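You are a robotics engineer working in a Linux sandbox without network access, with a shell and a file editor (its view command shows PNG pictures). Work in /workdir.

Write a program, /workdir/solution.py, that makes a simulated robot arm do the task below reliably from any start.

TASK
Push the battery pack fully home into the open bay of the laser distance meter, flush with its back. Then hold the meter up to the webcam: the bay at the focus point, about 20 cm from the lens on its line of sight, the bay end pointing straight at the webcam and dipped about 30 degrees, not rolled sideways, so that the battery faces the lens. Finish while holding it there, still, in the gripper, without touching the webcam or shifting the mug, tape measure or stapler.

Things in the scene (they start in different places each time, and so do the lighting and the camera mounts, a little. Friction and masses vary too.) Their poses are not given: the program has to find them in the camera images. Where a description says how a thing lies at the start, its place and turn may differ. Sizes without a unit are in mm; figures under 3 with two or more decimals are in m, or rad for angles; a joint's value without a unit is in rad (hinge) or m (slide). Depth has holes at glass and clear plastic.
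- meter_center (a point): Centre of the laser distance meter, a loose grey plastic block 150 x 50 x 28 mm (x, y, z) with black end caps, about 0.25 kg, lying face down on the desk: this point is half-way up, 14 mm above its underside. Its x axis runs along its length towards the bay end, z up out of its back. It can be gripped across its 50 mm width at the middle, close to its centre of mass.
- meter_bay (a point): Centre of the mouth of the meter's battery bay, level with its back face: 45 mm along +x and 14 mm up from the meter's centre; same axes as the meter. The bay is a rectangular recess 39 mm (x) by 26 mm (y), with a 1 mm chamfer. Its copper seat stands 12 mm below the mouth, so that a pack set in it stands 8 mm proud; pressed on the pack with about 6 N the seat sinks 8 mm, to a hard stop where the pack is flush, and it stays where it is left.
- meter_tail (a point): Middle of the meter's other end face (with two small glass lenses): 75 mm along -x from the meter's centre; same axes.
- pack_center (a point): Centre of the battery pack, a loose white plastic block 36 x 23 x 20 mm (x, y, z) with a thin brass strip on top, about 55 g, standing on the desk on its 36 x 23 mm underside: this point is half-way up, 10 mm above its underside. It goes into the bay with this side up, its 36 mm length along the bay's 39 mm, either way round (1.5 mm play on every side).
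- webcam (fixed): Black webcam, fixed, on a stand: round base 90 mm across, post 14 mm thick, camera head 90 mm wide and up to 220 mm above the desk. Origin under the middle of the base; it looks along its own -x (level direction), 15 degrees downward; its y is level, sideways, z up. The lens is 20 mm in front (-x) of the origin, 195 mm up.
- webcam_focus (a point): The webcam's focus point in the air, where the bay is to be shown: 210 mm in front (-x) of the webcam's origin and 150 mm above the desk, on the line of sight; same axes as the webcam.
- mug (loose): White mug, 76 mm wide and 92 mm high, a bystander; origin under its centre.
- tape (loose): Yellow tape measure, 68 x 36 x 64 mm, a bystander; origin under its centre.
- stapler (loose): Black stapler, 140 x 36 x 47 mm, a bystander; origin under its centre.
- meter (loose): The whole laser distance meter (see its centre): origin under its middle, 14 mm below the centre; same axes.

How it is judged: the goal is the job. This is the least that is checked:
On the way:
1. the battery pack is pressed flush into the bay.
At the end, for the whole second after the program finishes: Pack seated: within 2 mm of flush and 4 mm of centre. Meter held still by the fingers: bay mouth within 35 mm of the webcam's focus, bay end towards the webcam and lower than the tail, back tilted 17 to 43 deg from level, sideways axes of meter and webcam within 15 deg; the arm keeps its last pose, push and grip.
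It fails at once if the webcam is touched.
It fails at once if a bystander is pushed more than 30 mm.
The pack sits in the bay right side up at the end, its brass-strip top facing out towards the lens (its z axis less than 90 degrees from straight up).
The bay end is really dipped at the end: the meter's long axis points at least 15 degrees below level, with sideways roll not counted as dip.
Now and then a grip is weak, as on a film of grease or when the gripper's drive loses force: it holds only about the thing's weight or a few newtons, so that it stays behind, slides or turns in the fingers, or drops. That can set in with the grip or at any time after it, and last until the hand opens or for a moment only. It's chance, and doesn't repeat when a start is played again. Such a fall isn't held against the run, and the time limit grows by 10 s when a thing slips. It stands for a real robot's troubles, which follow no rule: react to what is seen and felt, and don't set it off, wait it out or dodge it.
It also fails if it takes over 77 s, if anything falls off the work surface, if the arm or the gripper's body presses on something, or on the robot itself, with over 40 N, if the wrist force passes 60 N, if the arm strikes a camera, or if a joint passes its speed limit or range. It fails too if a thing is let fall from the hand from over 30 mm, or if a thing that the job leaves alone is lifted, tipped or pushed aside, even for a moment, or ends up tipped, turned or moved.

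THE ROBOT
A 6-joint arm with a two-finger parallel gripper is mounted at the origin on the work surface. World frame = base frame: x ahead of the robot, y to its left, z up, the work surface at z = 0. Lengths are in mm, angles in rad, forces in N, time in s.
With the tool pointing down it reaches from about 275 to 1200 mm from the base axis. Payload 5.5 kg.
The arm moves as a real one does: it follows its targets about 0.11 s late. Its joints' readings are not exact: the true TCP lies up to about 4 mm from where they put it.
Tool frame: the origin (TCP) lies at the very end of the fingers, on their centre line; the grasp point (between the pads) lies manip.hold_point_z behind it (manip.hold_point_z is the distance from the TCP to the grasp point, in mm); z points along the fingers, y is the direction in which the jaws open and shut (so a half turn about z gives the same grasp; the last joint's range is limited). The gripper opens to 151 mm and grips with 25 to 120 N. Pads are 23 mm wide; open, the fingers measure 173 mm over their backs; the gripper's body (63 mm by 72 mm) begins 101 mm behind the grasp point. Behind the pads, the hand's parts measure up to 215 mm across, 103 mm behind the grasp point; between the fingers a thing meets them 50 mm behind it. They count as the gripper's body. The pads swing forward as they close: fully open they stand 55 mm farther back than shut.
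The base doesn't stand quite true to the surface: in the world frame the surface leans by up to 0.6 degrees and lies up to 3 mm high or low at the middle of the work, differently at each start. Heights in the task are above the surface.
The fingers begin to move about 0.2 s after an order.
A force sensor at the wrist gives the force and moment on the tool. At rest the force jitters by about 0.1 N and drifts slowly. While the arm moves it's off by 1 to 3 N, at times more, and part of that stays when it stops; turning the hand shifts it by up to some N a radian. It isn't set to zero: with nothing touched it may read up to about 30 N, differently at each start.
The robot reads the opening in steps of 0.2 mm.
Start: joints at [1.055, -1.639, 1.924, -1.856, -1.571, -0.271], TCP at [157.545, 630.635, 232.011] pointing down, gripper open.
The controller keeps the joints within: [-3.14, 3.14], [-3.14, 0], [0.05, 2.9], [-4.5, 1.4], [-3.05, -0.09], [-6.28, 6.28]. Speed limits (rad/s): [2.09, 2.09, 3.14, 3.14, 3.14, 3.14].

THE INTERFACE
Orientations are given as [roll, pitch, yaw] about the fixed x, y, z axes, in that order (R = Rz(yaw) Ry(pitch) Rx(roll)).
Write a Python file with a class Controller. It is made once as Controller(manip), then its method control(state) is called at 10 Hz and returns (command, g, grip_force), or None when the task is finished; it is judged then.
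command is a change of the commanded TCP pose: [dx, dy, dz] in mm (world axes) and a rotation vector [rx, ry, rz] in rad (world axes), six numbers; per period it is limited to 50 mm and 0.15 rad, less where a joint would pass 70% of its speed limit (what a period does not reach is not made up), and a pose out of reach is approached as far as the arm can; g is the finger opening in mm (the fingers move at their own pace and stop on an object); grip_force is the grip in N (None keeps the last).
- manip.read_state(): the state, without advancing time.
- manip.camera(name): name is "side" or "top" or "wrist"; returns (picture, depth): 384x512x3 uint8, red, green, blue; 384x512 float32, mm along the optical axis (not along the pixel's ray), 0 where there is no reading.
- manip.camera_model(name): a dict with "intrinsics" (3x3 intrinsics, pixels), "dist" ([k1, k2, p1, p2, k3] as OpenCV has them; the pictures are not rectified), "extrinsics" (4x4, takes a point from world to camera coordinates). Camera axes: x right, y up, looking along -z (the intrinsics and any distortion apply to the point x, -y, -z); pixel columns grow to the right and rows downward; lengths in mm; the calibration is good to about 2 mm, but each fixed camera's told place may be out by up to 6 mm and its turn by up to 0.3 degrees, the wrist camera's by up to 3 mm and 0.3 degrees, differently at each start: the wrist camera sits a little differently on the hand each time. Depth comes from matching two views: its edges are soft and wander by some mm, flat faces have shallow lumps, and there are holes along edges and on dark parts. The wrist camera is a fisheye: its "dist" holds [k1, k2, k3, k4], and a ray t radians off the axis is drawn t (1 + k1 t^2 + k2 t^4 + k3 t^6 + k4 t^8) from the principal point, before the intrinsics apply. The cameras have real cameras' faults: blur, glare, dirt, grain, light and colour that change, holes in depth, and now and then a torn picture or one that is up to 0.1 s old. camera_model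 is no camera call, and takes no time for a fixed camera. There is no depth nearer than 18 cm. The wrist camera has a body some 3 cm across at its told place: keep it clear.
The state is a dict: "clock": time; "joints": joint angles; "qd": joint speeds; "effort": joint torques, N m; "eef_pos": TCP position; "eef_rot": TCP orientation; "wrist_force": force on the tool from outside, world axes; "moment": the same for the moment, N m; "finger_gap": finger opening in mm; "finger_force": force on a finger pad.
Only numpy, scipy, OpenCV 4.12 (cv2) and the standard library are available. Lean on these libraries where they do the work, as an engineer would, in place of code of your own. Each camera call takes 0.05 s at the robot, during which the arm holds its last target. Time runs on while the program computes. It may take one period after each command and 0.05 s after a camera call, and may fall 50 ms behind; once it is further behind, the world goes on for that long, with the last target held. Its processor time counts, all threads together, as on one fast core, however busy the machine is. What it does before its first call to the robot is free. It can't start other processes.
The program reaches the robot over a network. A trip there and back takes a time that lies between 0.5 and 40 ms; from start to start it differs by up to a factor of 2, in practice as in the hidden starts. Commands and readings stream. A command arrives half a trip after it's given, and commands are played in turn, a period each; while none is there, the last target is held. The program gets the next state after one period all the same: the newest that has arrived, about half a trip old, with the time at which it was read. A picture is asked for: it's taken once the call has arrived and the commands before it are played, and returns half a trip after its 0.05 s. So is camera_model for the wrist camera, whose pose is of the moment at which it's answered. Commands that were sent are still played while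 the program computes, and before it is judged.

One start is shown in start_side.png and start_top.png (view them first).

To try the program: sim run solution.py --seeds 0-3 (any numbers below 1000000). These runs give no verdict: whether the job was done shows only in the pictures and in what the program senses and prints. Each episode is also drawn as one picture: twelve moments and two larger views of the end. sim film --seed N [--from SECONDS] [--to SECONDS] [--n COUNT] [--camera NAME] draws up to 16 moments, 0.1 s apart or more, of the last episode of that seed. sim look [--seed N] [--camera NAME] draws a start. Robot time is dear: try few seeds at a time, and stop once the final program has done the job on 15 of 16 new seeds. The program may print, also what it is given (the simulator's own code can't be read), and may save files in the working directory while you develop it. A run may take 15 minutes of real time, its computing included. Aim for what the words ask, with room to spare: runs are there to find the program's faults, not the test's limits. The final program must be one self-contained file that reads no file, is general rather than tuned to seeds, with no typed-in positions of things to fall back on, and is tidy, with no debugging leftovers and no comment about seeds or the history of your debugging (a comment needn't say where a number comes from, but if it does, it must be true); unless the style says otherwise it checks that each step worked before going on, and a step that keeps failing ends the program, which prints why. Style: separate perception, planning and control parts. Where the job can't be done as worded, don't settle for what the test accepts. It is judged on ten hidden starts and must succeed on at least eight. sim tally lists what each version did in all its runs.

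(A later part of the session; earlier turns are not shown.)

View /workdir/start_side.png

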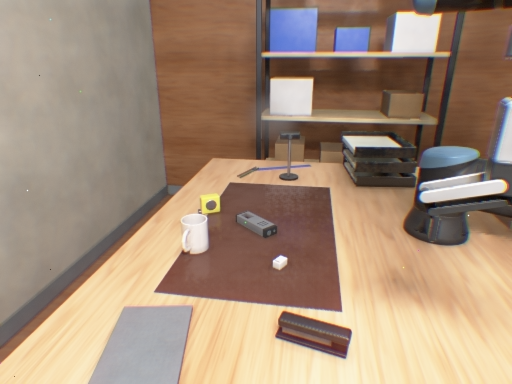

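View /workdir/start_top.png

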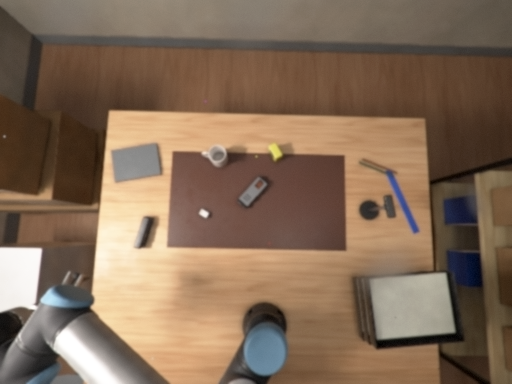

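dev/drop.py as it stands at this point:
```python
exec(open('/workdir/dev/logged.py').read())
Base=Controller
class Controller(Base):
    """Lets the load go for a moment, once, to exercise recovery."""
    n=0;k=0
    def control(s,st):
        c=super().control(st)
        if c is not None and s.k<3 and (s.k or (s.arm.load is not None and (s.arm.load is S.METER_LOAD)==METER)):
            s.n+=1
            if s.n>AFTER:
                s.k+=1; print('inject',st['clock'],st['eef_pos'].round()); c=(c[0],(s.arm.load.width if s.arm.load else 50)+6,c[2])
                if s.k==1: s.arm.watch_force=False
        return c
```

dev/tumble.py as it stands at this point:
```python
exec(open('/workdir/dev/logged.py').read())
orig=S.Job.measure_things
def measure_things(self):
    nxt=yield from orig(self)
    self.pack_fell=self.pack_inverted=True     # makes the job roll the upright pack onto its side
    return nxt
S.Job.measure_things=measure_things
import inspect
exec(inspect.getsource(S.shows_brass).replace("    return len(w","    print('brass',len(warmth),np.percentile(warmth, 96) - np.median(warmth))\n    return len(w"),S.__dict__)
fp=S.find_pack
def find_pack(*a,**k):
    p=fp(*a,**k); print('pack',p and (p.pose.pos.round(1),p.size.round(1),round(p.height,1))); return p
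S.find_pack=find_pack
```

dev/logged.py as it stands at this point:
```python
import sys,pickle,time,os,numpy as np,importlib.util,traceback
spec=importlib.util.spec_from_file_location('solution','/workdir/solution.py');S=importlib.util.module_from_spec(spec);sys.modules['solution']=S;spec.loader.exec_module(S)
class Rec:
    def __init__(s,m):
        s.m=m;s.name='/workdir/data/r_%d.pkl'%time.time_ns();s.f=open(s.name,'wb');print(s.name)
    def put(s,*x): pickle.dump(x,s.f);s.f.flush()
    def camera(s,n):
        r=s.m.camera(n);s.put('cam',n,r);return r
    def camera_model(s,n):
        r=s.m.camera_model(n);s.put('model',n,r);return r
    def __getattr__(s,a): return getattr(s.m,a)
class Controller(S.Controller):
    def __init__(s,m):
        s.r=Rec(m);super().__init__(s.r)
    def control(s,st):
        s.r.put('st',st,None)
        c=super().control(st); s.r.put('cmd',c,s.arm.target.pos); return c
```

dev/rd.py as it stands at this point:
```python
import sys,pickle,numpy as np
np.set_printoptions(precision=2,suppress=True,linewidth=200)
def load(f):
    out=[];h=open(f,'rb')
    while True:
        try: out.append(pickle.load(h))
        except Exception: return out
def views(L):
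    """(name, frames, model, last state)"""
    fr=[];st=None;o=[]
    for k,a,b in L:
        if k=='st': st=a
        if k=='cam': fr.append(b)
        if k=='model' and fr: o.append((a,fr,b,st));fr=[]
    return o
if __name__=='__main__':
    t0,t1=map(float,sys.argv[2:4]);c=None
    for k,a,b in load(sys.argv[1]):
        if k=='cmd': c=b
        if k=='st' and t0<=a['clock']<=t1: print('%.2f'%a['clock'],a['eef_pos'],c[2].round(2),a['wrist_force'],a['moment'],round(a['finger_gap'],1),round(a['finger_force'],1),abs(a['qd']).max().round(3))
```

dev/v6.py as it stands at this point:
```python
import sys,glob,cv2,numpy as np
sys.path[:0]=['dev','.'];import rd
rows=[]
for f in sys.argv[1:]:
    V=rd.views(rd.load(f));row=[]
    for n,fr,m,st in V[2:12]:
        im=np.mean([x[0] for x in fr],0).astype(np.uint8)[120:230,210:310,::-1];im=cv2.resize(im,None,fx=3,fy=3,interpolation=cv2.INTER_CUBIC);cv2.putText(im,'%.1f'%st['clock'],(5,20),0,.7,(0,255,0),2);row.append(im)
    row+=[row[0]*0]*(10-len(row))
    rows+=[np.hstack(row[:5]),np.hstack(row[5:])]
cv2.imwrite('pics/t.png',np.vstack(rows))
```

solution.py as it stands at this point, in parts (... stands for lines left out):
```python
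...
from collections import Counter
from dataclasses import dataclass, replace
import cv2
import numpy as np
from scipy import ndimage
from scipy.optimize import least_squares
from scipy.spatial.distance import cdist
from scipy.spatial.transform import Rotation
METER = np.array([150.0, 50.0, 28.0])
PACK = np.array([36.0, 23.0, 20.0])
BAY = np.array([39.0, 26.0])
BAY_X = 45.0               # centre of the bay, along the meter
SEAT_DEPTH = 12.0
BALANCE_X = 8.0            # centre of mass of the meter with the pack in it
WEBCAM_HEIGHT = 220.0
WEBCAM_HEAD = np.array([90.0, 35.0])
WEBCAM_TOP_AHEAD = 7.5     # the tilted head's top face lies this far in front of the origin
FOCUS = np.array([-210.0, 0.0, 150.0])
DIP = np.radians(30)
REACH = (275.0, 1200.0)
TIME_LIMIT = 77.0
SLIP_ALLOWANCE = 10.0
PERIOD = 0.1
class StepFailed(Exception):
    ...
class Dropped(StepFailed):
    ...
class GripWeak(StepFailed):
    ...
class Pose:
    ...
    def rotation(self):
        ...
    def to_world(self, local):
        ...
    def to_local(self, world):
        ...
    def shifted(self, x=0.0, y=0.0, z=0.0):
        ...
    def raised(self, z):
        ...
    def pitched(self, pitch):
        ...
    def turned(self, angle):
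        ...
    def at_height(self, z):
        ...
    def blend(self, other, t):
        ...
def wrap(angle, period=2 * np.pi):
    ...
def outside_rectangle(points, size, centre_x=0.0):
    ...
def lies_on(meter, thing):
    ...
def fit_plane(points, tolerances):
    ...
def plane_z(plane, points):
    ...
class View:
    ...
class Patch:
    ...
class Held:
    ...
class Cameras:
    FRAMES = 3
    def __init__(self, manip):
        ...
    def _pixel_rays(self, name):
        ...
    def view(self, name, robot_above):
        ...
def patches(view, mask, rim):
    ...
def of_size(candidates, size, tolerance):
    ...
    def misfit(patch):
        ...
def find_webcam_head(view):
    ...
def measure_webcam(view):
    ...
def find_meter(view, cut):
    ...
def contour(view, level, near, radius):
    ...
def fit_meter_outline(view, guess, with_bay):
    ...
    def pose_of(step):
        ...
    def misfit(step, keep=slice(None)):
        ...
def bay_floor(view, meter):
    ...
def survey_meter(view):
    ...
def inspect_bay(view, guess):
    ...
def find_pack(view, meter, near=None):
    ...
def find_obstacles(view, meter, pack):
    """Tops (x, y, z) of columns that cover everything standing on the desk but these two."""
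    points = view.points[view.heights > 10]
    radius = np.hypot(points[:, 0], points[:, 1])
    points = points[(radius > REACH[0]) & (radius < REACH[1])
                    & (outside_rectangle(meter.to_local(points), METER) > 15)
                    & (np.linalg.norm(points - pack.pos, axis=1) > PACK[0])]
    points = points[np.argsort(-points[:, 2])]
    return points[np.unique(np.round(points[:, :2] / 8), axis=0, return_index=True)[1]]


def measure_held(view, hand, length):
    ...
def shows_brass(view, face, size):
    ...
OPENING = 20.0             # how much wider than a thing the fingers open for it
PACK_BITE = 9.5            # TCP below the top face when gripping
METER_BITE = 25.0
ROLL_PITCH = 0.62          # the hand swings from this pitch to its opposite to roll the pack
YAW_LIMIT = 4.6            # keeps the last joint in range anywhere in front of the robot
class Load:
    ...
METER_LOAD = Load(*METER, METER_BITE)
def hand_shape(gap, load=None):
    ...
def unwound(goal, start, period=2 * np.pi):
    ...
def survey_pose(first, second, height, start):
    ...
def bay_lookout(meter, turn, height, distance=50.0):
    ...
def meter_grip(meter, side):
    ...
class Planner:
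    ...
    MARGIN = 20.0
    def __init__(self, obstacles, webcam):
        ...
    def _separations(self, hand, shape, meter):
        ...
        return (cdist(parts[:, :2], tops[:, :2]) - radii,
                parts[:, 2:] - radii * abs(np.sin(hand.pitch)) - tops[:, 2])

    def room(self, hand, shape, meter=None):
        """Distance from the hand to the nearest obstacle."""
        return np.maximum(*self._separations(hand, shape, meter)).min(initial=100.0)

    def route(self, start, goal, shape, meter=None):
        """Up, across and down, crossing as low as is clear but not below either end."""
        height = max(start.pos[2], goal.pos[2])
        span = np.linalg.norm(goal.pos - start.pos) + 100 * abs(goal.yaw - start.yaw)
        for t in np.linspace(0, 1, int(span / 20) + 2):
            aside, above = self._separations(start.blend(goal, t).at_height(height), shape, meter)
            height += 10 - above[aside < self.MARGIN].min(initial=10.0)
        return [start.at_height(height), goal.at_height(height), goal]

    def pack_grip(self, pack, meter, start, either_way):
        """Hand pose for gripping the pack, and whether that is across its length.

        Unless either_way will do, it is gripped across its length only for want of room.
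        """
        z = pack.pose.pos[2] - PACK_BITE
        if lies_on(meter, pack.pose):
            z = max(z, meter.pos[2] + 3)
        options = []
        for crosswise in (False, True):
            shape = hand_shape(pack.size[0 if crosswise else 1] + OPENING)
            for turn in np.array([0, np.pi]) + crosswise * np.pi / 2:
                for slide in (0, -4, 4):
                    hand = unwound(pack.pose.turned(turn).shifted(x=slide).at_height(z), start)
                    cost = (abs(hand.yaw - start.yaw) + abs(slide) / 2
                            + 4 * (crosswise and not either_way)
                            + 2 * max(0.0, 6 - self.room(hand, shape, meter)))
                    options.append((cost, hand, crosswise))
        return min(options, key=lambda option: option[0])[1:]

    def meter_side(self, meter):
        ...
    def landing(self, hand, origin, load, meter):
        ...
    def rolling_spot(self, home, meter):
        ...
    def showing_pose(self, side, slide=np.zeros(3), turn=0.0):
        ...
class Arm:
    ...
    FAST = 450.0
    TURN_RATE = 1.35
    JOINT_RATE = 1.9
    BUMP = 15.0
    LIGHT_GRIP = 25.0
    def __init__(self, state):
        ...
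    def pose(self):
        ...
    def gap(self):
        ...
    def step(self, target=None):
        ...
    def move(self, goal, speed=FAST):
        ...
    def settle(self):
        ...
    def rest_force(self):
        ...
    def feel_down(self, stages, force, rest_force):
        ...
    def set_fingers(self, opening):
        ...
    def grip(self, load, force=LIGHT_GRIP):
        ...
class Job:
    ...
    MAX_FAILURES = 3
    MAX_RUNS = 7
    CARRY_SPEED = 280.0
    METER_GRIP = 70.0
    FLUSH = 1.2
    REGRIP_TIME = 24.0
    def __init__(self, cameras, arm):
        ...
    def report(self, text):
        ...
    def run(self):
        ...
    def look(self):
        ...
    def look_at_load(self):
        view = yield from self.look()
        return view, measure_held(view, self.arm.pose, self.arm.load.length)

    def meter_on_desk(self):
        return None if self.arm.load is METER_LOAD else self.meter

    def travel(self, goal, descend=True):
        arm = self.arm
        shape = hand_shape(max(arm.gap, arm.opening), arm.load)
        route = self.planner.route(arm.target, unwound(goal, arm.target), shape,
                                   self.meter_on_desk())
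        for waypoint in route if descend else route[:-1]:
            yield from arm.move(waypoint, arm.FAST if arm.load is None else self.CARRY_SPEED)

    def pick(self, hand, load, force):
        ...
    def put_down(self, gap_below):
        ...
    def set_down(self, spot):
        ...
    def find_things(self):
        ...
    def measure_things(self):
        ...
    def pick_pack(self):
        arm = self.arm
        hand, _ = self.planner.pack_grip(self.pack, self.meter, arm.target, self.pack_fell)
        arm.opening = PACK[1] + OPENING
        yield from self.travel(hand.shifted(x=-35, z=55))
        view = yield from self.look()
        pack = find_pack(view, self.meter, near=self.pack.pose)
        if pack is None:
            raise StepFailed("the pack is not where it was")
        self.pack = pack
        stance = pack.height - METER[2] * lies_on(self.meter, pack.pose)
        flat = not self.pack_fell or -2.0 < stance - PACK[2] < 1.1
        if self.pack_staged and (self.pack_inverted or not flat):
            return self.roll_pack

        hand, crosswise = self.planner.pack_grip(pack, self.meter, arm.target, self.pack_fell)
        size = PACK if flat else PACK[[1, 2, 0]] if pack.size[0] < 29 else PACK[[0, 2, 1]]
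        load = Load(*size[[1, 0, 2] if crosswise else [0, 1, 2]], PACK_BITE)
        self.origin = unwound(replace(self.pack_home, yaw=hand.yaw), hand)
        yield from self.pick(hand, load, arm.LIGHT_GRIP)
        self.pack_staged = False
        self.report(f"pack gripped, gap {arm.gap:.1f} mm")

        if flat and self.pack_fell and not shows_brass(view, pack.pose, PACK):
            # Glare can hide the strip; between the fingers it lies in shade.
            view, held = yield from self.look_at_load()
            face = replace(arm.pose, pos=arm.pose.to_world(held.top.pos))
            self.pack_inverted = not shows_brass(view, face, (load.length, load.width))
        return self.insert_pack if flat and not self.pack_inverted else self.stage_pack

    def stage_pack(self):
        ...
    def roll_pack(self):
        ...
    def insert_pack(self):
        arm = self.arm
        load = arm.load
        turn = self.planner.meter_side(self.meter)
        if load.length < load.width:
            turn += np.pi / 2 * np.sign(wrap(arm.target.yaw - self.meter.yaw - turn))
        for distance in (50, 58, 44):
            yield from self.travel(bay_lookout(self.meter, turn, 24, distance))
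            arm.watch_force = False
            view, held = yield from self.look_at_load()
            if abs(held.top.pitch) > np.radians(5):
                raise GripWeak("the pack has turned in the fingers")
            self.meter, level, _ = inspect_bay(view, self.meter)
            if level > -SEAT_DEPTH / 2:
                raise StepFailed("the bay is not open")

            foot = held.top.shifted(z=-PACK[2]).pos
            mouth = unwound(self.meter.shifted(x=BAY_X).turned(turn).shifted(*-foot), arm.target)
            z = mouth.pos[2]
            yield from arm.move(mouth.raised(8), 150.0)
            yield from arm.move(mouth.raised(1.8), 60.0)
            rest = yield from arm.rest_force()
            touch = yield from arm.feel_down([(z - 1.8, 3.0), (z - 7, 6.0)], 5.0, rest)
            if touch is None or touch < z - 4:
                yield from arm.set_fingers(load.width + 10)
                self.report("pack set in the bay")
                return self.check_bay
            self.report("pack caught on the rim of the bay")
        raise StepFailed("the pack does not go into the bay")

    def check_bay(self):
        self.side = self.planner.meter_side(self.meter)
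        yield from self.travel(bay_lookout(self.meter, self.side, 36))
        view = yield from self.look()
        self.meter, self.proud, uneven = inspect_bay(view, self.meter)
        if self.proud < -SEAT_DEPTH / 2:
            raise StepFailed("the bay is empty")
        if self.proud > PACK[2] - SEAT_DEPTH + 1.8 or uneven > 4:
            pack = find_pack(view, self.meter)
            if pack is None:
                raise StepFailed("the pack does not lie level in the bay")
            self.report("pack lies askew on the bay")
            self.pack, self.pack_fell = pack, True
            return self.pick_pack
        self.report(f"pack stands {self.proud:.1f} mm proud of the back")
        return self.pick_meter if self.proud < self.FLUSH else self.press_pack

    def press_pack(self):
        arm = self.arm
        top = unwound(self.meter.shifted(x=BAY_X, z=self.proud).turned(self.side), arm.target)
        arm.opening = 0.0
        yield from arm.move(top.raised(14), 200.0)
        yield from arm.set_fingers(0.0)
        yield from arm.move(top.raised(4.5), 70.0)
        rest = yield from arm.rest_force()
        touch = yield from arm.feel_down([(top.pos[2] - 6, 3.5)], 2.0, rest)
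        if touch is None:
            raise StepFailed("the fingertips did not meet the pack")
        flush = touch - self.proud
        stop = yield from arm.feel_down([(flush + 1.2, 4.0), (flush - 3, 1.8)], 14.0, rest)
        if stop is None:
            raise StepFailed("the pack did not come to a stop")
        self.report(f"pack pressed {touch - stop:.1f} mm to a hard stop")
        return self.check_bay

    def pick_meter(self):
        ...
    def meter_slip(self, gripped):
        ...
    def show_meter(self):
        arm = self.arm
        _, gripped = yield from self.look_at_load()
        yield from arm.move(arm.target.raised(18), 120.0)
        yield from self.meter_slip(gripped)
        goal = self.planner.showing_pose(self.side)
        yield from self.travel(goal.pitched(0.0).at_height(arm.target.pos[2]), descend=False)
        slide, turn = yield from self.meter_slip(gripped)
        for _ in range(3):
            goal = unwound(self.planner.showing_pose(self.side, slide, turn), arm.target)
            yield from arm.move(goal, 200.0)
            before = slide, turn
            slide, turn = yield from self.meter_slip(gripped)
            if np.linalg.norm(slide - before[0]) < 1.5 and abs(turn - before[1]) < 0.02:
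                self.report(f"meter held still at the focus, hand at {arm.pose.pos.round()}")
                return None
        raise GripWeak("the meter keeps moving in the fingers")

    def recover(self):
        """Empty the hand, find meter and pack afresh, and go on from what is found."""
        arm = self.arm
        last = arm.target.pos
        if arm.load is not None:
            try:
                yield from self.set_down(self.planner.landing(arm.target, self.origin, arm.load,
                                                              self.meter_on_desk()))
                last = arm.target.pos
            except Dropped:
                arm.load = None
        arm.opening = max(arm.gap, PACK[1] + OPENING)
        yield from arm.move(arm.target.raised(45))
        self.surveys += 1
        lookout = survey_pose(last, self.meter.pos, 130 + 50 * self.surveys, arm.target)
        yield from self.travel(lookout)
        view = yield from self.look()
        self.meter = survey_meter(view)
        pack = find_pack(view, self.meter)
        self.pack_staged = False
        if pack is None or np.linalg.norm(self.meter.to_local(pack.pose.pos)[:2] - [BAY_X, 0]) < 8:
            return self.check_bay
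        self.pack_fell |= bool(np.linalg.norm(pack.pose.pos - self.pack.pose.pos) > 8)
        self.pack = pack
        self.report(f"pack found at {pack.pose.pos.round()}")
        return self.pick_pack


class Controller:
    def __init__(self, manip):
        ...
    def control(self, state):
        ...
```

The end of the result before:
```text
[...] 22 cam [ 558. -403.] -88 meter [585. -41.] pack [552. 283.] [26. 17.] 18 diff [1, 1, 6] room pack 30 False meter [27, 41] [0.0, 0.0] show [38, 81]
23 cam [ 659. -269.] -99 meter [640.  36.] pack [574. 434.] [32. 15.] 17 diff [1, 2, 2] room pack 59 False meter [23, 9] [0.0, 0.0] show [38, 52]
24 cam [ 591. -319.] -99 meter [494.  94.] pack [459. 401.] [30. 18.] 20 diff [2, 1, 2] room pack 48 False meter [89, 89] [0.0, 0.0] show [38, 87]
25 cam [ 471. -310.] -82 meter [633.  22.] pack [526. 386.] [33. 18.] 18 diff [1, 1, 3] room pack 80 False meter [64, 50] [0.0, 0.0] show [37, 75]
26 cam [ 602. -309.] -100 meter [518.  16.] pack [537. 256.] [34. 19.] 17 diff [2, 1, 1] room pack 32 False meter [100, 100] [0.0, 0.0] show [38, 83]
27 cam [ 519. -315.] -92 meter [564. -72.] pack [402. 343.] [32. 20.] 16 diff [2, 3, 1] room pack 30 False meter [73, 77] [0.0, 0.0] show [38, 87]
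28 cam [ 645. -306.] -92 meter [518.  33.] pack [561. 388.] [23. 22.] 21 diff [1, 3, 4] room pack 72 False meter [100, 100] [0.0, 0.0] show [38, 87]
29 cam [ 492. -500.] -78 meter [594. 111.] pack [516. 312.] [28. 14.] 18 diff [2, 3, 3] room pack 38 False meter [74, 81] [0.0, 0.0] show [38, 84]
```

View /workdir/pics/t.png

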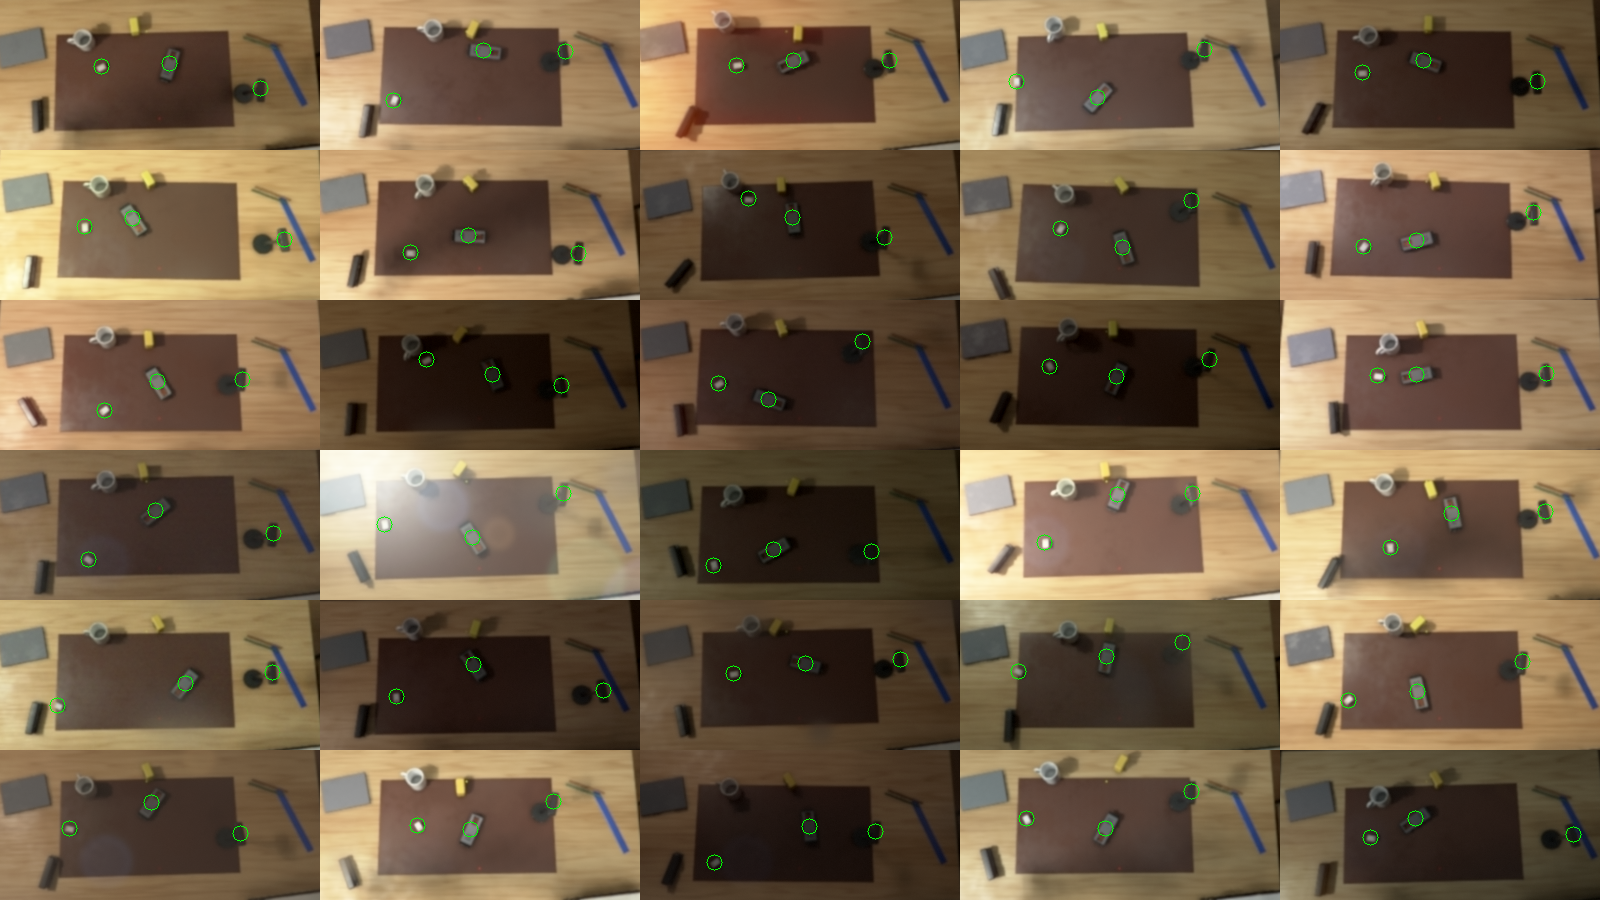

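```bash
cd /workdir; python3 - <<'E'
s=open('solution.py').read()
def rep(a,b):
    global s
    assert s.count(a)==1,(s.count(a),a)
    s=s.replace(a,b)
def between(a,b,new):
    global s
    i=s.index(a);j=s.index(b,i);s=s[:i]+new+s[j:]
rep('''    points = view.points[view.heights > 10]
''','''    standing = ndimage.binary_opening(view.heights > 10, np.ones((3, 3))) | (view.heights > 20)
    points = view.points[standing]
''')
between('    def route(','    def pack_grip','''    def lifted_clear(self, hand, shape, meter=None):
        """The hand pose, raised if need be until it is over everything that is near."""
        aside, above = self._separations(hand, shape, meter)
        return hand.raised(10 - above[aside < self.MARGIN].min(initial=10.0))

    def route(self, start, goal, shape, meter=None):
        """Up, across and down, crossing as low as is clear but not below either end."""
        height = max(start.pos[2], goal.pos[2])
        span = np.linalg.norm(goal.pos - start.pos) + 100 * abs(goal.yaw - start.yaw)
        for t in np.linspace(0, 1, int(span / 20) + 2):
            height = self.lifted_clear(start.blend(goal, t).at_height(height), shape, meter).pos[2]
        return [start.at_height(height), goal.at_height(height), goal]

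''')
between('    def travel(','    def pick(','''    def travel(self, goal, or_above=False):
        """Go to goal over the obstacles; with or_above, stay higher if goal is not well clear."""
        arm = self.arm
        shape = hand_shape(max(arm.gap, arm.opening), arm.load)
        goal = unwound(goal, arm.target)
        if or_above:
            goal = self.planner.lifted_clear(goal, shape, self.meter_on_desk())
        for waypoint in self.planner.route(arm.target, goal, shape, self.meter_on_desk()):
            yield from arm.move(waypoint, arm.FAST if arm.load is None else self.CARRY_SPEED)

''')
rep("self.travel(hand.shifted(x=-35, z=55))","self.travel(hand.shifted(x=-35, z=55), or_above=True)")
rep("self.travel(bay_lookout(self.meter, turn, 24, distance))","self.travel(bay_lookout(self.meter, turn, 24, distance), or_above=True)")
rep("self.travel(bay_lookout(self.meter, self.side, 36))","self.travel(bay_lookout(self.meter, self.side, 36), or_above=True)")
rep("self.travel(lookout)","self.travel(lookout, or_above=True)")
rep("at_height(arm.target.pos[2]), descend=False)","at_height(arm.target.pos[2]), or_above=True)")
rep('''            yield from arm.move(mouth.raised(8), 150.0)
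            yield from arm.move(mouth.raised(1.8), 60.0)
''','''            yield from self.travel(mouth.at_height(arm.target.pos[2]))
            yield from arm.move(mouth.raised(1.8), 70.0)
''')
rep('''        yield from arm.move(top.raised(14), 200.0)
        yield from arm.set_fingers(0.0)
        yield from arm.move(top.raised(4.5), 70.0)
''','''        yield from self.travel(top.at_height(arm.target.pos[2]))
        yield from arm.set_fingers(0.0)
        yield from arm.move(top.raised(4.5), 100.0)
''')
open('solution.py','w').write(s)
E
python3 dev/v8.py | cut -c1-200 | awk '{print}' | grep -o 'room pack.*' | tr '\n' ';' | cut -c1-2500
(echo "METER=True;AFTER=22"; cat dev/drop.py) > dev/drop_meter_low.py
sed -e 's/if s.n>AFTER:/if s.k or st["eef_pos"][2]>135:/' dev/drop.py | (echo "METER=True"; cat) > dev/drop_meter_high.py
echo; sim run dev/drop_meter_low.py --seeds 107; sim run dev/drop_meter_high.py --seeds 111,123
```

```text
room pack 41 False meter [100, 100] [0.0, 0.0] show [38, 87];room pack 54 False meter [20, 35] [0.0, 0.0] show [38, 87];room pack 100 False meter [40, 28] [0.0, 0.0] show [38, 87];room pack 69 False meter [100, 100] [0.0, 0.0] show [38, 87];room pack 66 False meter [67, 72] [0.0, 0.0] show [38, 87];room pack 99 False meter [92, 100] [0.0, 0.0] show [38, 87];room pack 100 False meter [100, 100] [0.0, 0.0] show [38, 87];room pack 22 False meter [62, 78] [0.0, 0.0] show [38, 87];room pack 57 False meter [100, 100] [0.0, 0.0] show [38, 59];room pack 100 False meter [100, 100] [0.0, 0.0] show [36, 82];room pack 100 False meter [100, 100] [0.0, 0.0] show [38, 87];room pack 7 False meter [100, 100] [0.0, 0.0] show [38, 87];room pack 100 False meter [100, 100] [0.0, 0.0] show [38, 87];room pack 68 False meter [100, 100] [0.0, 0.0] show [38, 81];room pack 45 False meter [76, 85] [0.0, 0.0] show [38, 87];room pack 100 False meter [94, 86] [0.0, 0.0] show [38, 87];room pack 100 False meter [100, 100] [0.0, 0.0] show [38, 87];room pack 70 False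 meter [100, 100] [0.0, 0.0] show [38, 87];room pack 97 False meter [41, 27] [0.0, 0.0] show [38, 87];room pack 100 False meter [53, 65] [0.0, 0.0] show [38, 87];room pack 51 False meter [100, 100] [0.0, 0.0] show [38, 87];room pack 80 False meter [76, 89] [0.0, 0.0] show [38, 87];room pack 100 False meter [100, 100] [0.0, 0.0] show [38, 87];room pack 65 False meter [65, 49] [0.0, 0.0] show [38, 52];room pack 48 False meter [100, 100] [0.0, 0.0] show [38, 87];room pack 80 False meter [64, 50] [0.0, 0.0] show [37, 86];room pack 100 False meter [100, 100] [0.0, 0.0] show [38, 83];room pack 100 False meter [100, 100] [0.0, 0.0] show [38, 87];room pack 80 False meter [100, 100] [0.0, 0.0] show [38, 87];room pack 83 False meter [74, 81] [0.0, 0.0] show [38, 87];

seed 107: stopped at 55.51 s: the program stopped with an error, or used up its computing time (55.51 s, 0.75 s of it while the program computed)
  peaks (forces smoothed over 0.04 s; joint_speed as a share of its limit): {'wrist_N': 22.68, 'joint_speed': 0.68}
  printed:
    Traceback (most recent call last):
      File "/workdir/dev/drop_meter_low.py", line 8, in control
        c=super().control(st)
      File "<string>", line 17, in control
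      File "/workdir/solution.py", line 1036, in control
        return next(self.commands, None)
      File "/workdir/solution.py", line 718, in run
        step = yield from step()
               ^^^^^^^^^^^^^^^^^
      File "/workdir/solution.py", line 826, in pick_pack
        view = yield from self.look()
               ^^^^^^^^^^^^^^^^^^^^^^
      File "/workdir/solution.py", line 733, in look
        return self.cameras.view("wrist", self.arm.pose.pos[2] - 16)
               ~~~~~~~~~~~~~~~~~^^^^^^^^^^^^^^^^^^^^^^^^^^^^^^^^^^^^
      File "/workdir/solution.py", line 166, in view
        pictures, depths = zip(*(self.manip.camera(name) for _ in range(self.FRAMES)))
                           ~~~^^^^^^^^^^^^^^^^^^^^^^^^^^^^^^^^^^^^^^^^^^^^^^^^^^^^^^^^
      File "/workdir/solution.py", line 166, in <genexpr>
        pictures, depths = zip(*(self.manip.camera(name) for _ in range(self.FRAMES)))
                                 ~~~~~~~~~~~~~~~~~^^^^^^
      File "<string>", line 8, in camera
      File "<string>", line 6, in put
    OSError: [Errno 27] File too large
    /workdir/data/r_1799218746049770751.pkl
      4.3 s  webcam at [ 411. -409.], -98 deg; meter at [491.  12.], -93 deg; pack at [418. 267.]
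     11.1 s  pack gripped, gap 21.3 mm
     18.0 s  pack set in the bay
     19.3 s  pack stands 7.7 mm proud of the back
     25.6 s  pack pressed 7.6 mm to a hard stop
     26.9 s  pack stands 0.1 mm proud of the back
     29.9 s  meter gripped, gap 47.6 mm
    inject 32.5583 [ 448. -149.   20.]
    inject 32.6583 [ 446. -155.   20.]
    inject 32.7583 [ 446. -157.   20.]
     33.0 s  show_meter failed: the meter has slid 16 mm and turned -0 deg in the fingers
     41.1 s  pack stands 0.2 mm proud of the back
     44.0 s  meter gripped, gap 48.8 mm
     45.3 s  show_meter failed: the meter has slid 7 mm and turned -0 deg in the fingers
     52.5 s  pack found at [706.  -3.  40.]
seed 107 drawn, picture: /workdir/pics/film_53_107.png
1 run
seed 111: stopped at 60.38 s: the program stopped with an error, or used up its computing time (60.38 s, 0.95 s of it while the program computed)
  peaks (forces smoothed over 0.04 s; joint_speed as a share of its limit): {'wrist_N': 16.62, 'joint_speed': 0.58}
  printed:
    Traceback (most recent call last):
      File "/workdir/dev/drop_meter_high.py", line 8, in control
        c=super().control(st)
      File "<string>", line 17, in control
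      File "/workdir/solution.py", line 1036, in control
        return next(self.commands, None)
      File "/workdir/solution.py", line 718, in run
        step = yield from step()
               ^^^^^^^^^^^^^^^^^
      File "/workdir/solution.py", line 984, in show_meter
        yield from self.meter_slip(gripped)
      File "/workdir/solution.py", line 971, in meter_slip
        _, held = yield from self.look_at_load()
                  ^^^^^^^^^^^^^^^^^^^^^^^^^^^^^^
      File "/workdir/solution.py", line 736, in look_at_load
        view = yield from self.look()
               ^^^^^^^^^^^^^^^^^^^^^^
      File "/workdir/solution.py", line 733, in look
        return self.cameras.view("wrist", self.arm.pose.pos[2] - 16)
               ~~~~~~~~~~~~~~~~~^^^^^^^^^^^^^^^^^^^^^^^^^^^^^^^^^^^^
      File "/workdir/solution.py", line 166, in view
        pictures, depths = zip(*(self.manip.camera(name) for _ in range(self.FRAMES)))
                           ~~~^^^^^^^^^^^^^^^^^^^^^^^^^^^^^^^^^^^^^^^^^^^^^^^^^^^^^^^^
      File "/workdir/solution.py", line 166, in <genexpr>
        pictures, depths = zip(*(self.manip.camera(name) for _ in range(self.FRAMES)))
                                 ~~~~~~~~~~~~~~~~~^^^^^^
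      File "<string>", line 8, in camera
      File "<string>", line 6, in put
    OSError: [Errno 27] File too large
    /workdir/data/r_1799218837328227659.pkl
      4.1 s  webcam at [ 491. -336.], -83 deg; meter at [561. -87.], 21 deg; pack at [637. 201.]
     11.3 s  pack gripped, gap 34.4 mm
     18.6 s  pack set in the bay
     21.2 s  pack stands 7.6 mm proud of the back
     28.2 s  pack pressed 7.7 mm to a hard stop
     29.6 s  pack stands -0.0 mm proud of the back
     33.3 s  meter gripped, gap 49.5 mm
     33.4 s  show_meter failed: the fingers have lost their force
     41.8 s  pack stands 0.0 mm proud of the back
     44.7 s  meter gripped, gap 47.6 mm
    inject 50.4 [462. -83. 136.]
    inject 50.5 [462. -83. 145.]
    inject 50.6 [462. -84. 150.]
     50.9 s  show_meter failed: nothing is seen between the fingers
     55.8 s  pack stands 0.0 mm proud of the back
     58.8 s  meter gripped, gap 47.6 mm
seed 123: ran (55.99 s, 0.65 s of it while the program computed)
  peaks (forces smoothed over 0.04 s; joint_speed as a share of its limit): {'wrist_N': 15.77, 'joint_speed': 0.53}
  printed:
    /workdir/data/r_1799218837328078926.pkl
      3.7 s  webcam at [ 655. -279.], -98 deg; meter at [634.  28.], 169 deg; pack at [573. 433.]
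     10.2 s  pack gripped, gap 21.0 mm
     17.8 s  pack set in the bay
     19.1 s  pack stands 8.0 mm proud of the back
     25.9 s  pack pressed 7.9 mm to a hard stop
     27.1 s  pack stands 0.2 mm proud of the back
     30.0 s  meter gripped, gap 47.6 mm
    inject 35.9667 [689. -27. 141.]
    inject 36.0667 [689. -27. 145.]
    inject 36.1667 [689. -27. 146.]
     36.4 s  show_meter failed: nothing is seen between the fingers
     46.7 s  pack stands 0.2 mm proud of the back
     49.6 s  meter gripped, gap 47.6 mm
     54.4 s  meter held still at the focus, hand at [689. -26. 147.]
seed 111 drawn, picture: /workdir/pics/film_55_111.png
seed 123 drawn, picture: /workdir/pics/film_55_123.png
2 run
```

```bash
cd /workdir; wc -l solution.py; grep -n "^def \|^class " solution.py | awk '{print $2}' | sort | uniq -d; python3 - <<'E'
s=open('dev/logged.py').read()
s=s.replace("    def put(s,*x): pickle.dump(x,s.f);s.f.flush()","""    n=0
    def put(s,*x):
        if s.f.tell()>3e7: s.n+=1;s.f=open(s.name+'.%d'%s.n,'wb')
        pickle.dump(x,s.f);s.f.flush()""")
open('dev/logged.py','w').write(s)
s=open('dev/rd.py').read()
s=s.replace("""    out=[];h=open(f,'rb')
    while True:
        try: out.append(pickle.load(h))
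        except Exception: return out""","""    import glob
    out=[]
    for g in sorted(glob.glob(f+'*')):
        h=open(g,'rb')
        while True:
            try: out.append(pickle.load(h))
            except Exception: break
    return out""")
open('dev/rd.py','w').write(s)
E
python3 dev/rd.py data/r_1799218746049770751.pkl 43.3 53 | awk 'NR<32 || NR%4==0'
python3 - <<'E'
import sys;sys.path[:0]=['dev','.'];import rd,cv2,numpy as np
V=rd.views(rd.load('data/r_1799218746049770751.pkl'))
n,fr,m,st=V[-1];d=fr[0][1]
cv2.imwrite('pics/t.png',np.hstack([cv2.resize(x,None,fx=1.7,fy=1.7) for x in (fr[0][0][...,::-1],cv2.applyColorMap(np.clip((d-250)/2,0,255).astype(np.uint8),cv2.COLORMAP_TURBO))]))
E
```

View /workdir/pics/t.png

View /workdir/pics/film_55_123.png

```text
1036 solution.py
43.33 [ 444.86 -156.38    1.79] 1.75 [-1.54  3.08  1.62] [ 0.03  0.03 -0.01] 70.0 0.0 0.006
43.43 [ 444.92 -156.43    1.78] 1.75 [-1.47  2.98  1.58] [ 0.03  0.02 -0.01] 70.0 0.0 0.002
43.53 [ 444.9  -156.41    1.74] 1.75 [-1.79  2.97  1.8 ] [ 0.03  0.03 -0.  ] 70.0 0.0 0.001
43.63 [ 444.9  -156.39    1.73] 1.75 [-1.81  2.82  1.8 ] [ 0.03  0.04 -0.01] 70.0 0.0 0.001
43.73 [ 444.92 -156.41    1.76] 1.75 [-1.8   2.9   1.53] [ 0.03  0.03 -0.  ] 59.8 0.0 0.001
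43.83 [ 445.24 -156.65    2.06] 1.75 [-1.51  3.93  5.36] [ 0.43  0.05 -0.02] 49.2 26.1 0.003
43.93 [ 445.24 -156.65    2.06] 1.75 [-1.34  3.38  6.4 ] [ 0.27  0.04 -0.01] 49.2 26.1 0.002
44.03 [ 445.24 -156.65    2.07] 2.25 [-0.62  2.79  3.96] [-0.01 -0.27 -0.06] 48.8 41.0 0.005
44.13 [ 445.03 -156.49    2.19] 2.25 [-1.02  2.54  0.2 ] [-0.11 -0.15 -0.01] 48.8 42.1 0.009
44.50 [ 444.83 -156.34    2.26] 3.59 [-1.17  2.52 -0.72] [-0.09 -0.06 -0.01] 48.8 42.0 0.015
44.60 [ 444.64 -156.17    3.12] 6.92 [-2.09  3.05 -2.43] [ 0.02  0.03 -0.  ] 48.5 42.0 0.05
44.70 [ 444.6  -156.18    5.74] 11.25 [-1.83  3.23 -2.41] [0.01 0.03 0.  ] 48.5 42.0 0.093
44.80 [ 444.7  -156.23    9.7 ] 15.59 [-1.56  2.96 -2.1 ] [ 0.09  0.11 -0.02] 47.1 74.7 0.114
44.90 [ 444.67 -156.23   13.86] 18.92 [-1.16  2.91 -1.86] [-0.01  0.03 -0.01] 47.1 74.7 0.109
45.00 [ 444.74 -156.26   17.44] 20.25 [-1.32  3.   -1.49] [-0.01  0.03 -0.01] 47.1 74.7 0.073
45.10 [ 444.75 -156.29   19.43] 20.25 [-1.78  2.9  -1.44] [ 0.    0.03 -0.01] 47.1 74.7 0.032
45.20 [ 444.77 -156.28   19.98] 20.25 [-1.67  2.68 -1.96] [-0.01  0.02  0.  ] 47.1 74.7 0.011
45.30 [ 444.69 -156.22   20.04] 20.25 [-1.65  2.63 -2.07] [0.   0.04 0.01] 47.1 74.7 0.001
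45.72 [ 444.65 -156.21   20.  ] 20.25 [-1.67  2.89 -2.25] [0.   0.03 0.  ] 47.1 74.7 0.002
46.08 [ 444.66 -156.18   20.  ] 20.25 [-1.78  2.96 -2.16] [0.02 0.02 0.01] 47.1 74.7 0.014
46.18 [ 444.69 -156.2    19.94] 19.18 [-1.63  2.4  -2.05] [-0.04  0.02 -0.01] 47.1 74.7 0.019
46.28 [ 444.7  -156.28   19.19] 16.83 [-2.11  2.38 -1.77] [-0.04  0.03 -0.  ] 47.1 74.7 0.032
46.38 [ 444.7  -156.26   17.31] 14.48 [-1.93  2.73 -2.06] [-0.03  0.03  0.01] 47.1 74.7 0.058
46.48 [ 444.66 -156.21   15.09] 13.41 [-2.03  2.95 -1.89] [-0.01  0.03  0.02] 47.1 74.7 0.052
46.58 [ 444.6  -156.18   13.63] 13.41 [-1.85  3.2  -2.15] [-0.01  0.04 -0.01] 47.1 74.7 0.024
46.68 [ 444.65 -156.19   13.23] 13.41 [-1.97  3.01 -2.  ] [-0.01  0.04 -0.  ] 47.1 74.7 0.005
46.78 [ 444.67 -156.21   13.18] 13.41 [-1.77  3.09 -1.83] [-0.    0.04 -0.  ] 47.1 74.7 0.002
46.88 [ 444.65 -156.19   13.14] 13.41 [-1.94  3.03 -1.78] [-0.01  0.04 -0.  ] 47.1 74.7 0.002
46.98 [ 444.67 -156.22   13.15] 13.06 [-1.89  3.09 -1.7 ] [-0.    0.04 -0.  ] 47.1 74.7 0.006
47.08 [ 444.68 -156.2    12.93] 12.71 [-1.93  2.73 -1.7 ] [-0.01  0.04 -0.01] 47.1 74.7 0.008
47.18 [ 444.69 -156.22   12.59] 12.36 [-1.8   2.77 -1.73] [-0.    0.04  0.01] 47.1 74.7 0.009
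47.28 [ 444.67 -156.22   12.23] 12.01 [-1.76  2.8  -1.53] [-0.    0.05 -0.  ] 47.1 74.7 0.01
47.68 [ 444.65 -156.18   10.82] 10.61 [-1.88  2.92 -1.7 ] [-0.    0.05 -0.  ] 47.1 74.7 0.01
48.08 [ 444.67 -156.21    9.45] 9.21 [-1.67  3.07 -1.72] [-0.    0.04 -0.01] 47.1 74.7 0.012
48.48 [ 444.89 -156.43    9.09] 9.33 [-1.55  2.96 -0.57] [-0.17 -0.    0.01] 47.1 74.8 0.011
48.88 [ 444.9  -156.41    9.32] 9.33 [-1.77  2.98  1.24] [ 0.    0.03 -0.01] 69.8 0.0 0.002
49.28 [ 444.9  -156.42   34.03] 49.65 [-2.34  3.36  1.61] [-0.    0.01  0.01] 69.8 0.0 0.318
49.68 [ 444.65 -156.21   71.84] 99.87 [-2.14  3.4  -1.54] [0.   0.02 0.01] 69.8 0.0 0.431
50.08 [ 445.32 -156.71  174.91] 207.83 [-2.28  2.29  1.48] [-0.01  0.02 -0.  ] 69.8 0.0 0.556
50.48 [ 444.57 -156.48  229.8 ] 230.0 [-1.74  2.46  1.29] [-0.01 -0.01 -0.01] 69.8 0.0 0.221
50.88 [ 433.24 -154.28  230.02] 230.0 [-1.73  2.24  1.87] [-0.    0.02 -0.05] 69.8 0.0 1.046
51.28 [ 412.32 -150.39  230.04] 230.0 [-2.16  1.74  2.21] [-0.02  0.06 -0.1 ] 69.8 0.0 1.364
51.68 [ 390.64 -146.33  230.  ] 230.0 [-2.43  1.65  1.68] [-0.03  0.07 -0.1 ] 69.8 0.0 1.144
52.08 [ 377.28 -143.87  230.  ] 230.0 [-1.82  1.21  1.97] [-0.05  0.11 -0.11] 69.8 0.0 0.365
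52.48 [ 375.96 -143.61  229.99] 230.0 [-1.74  1.34  1.37] [-0.05  0.05 -0.12] 69.8 0.0 0.002
```

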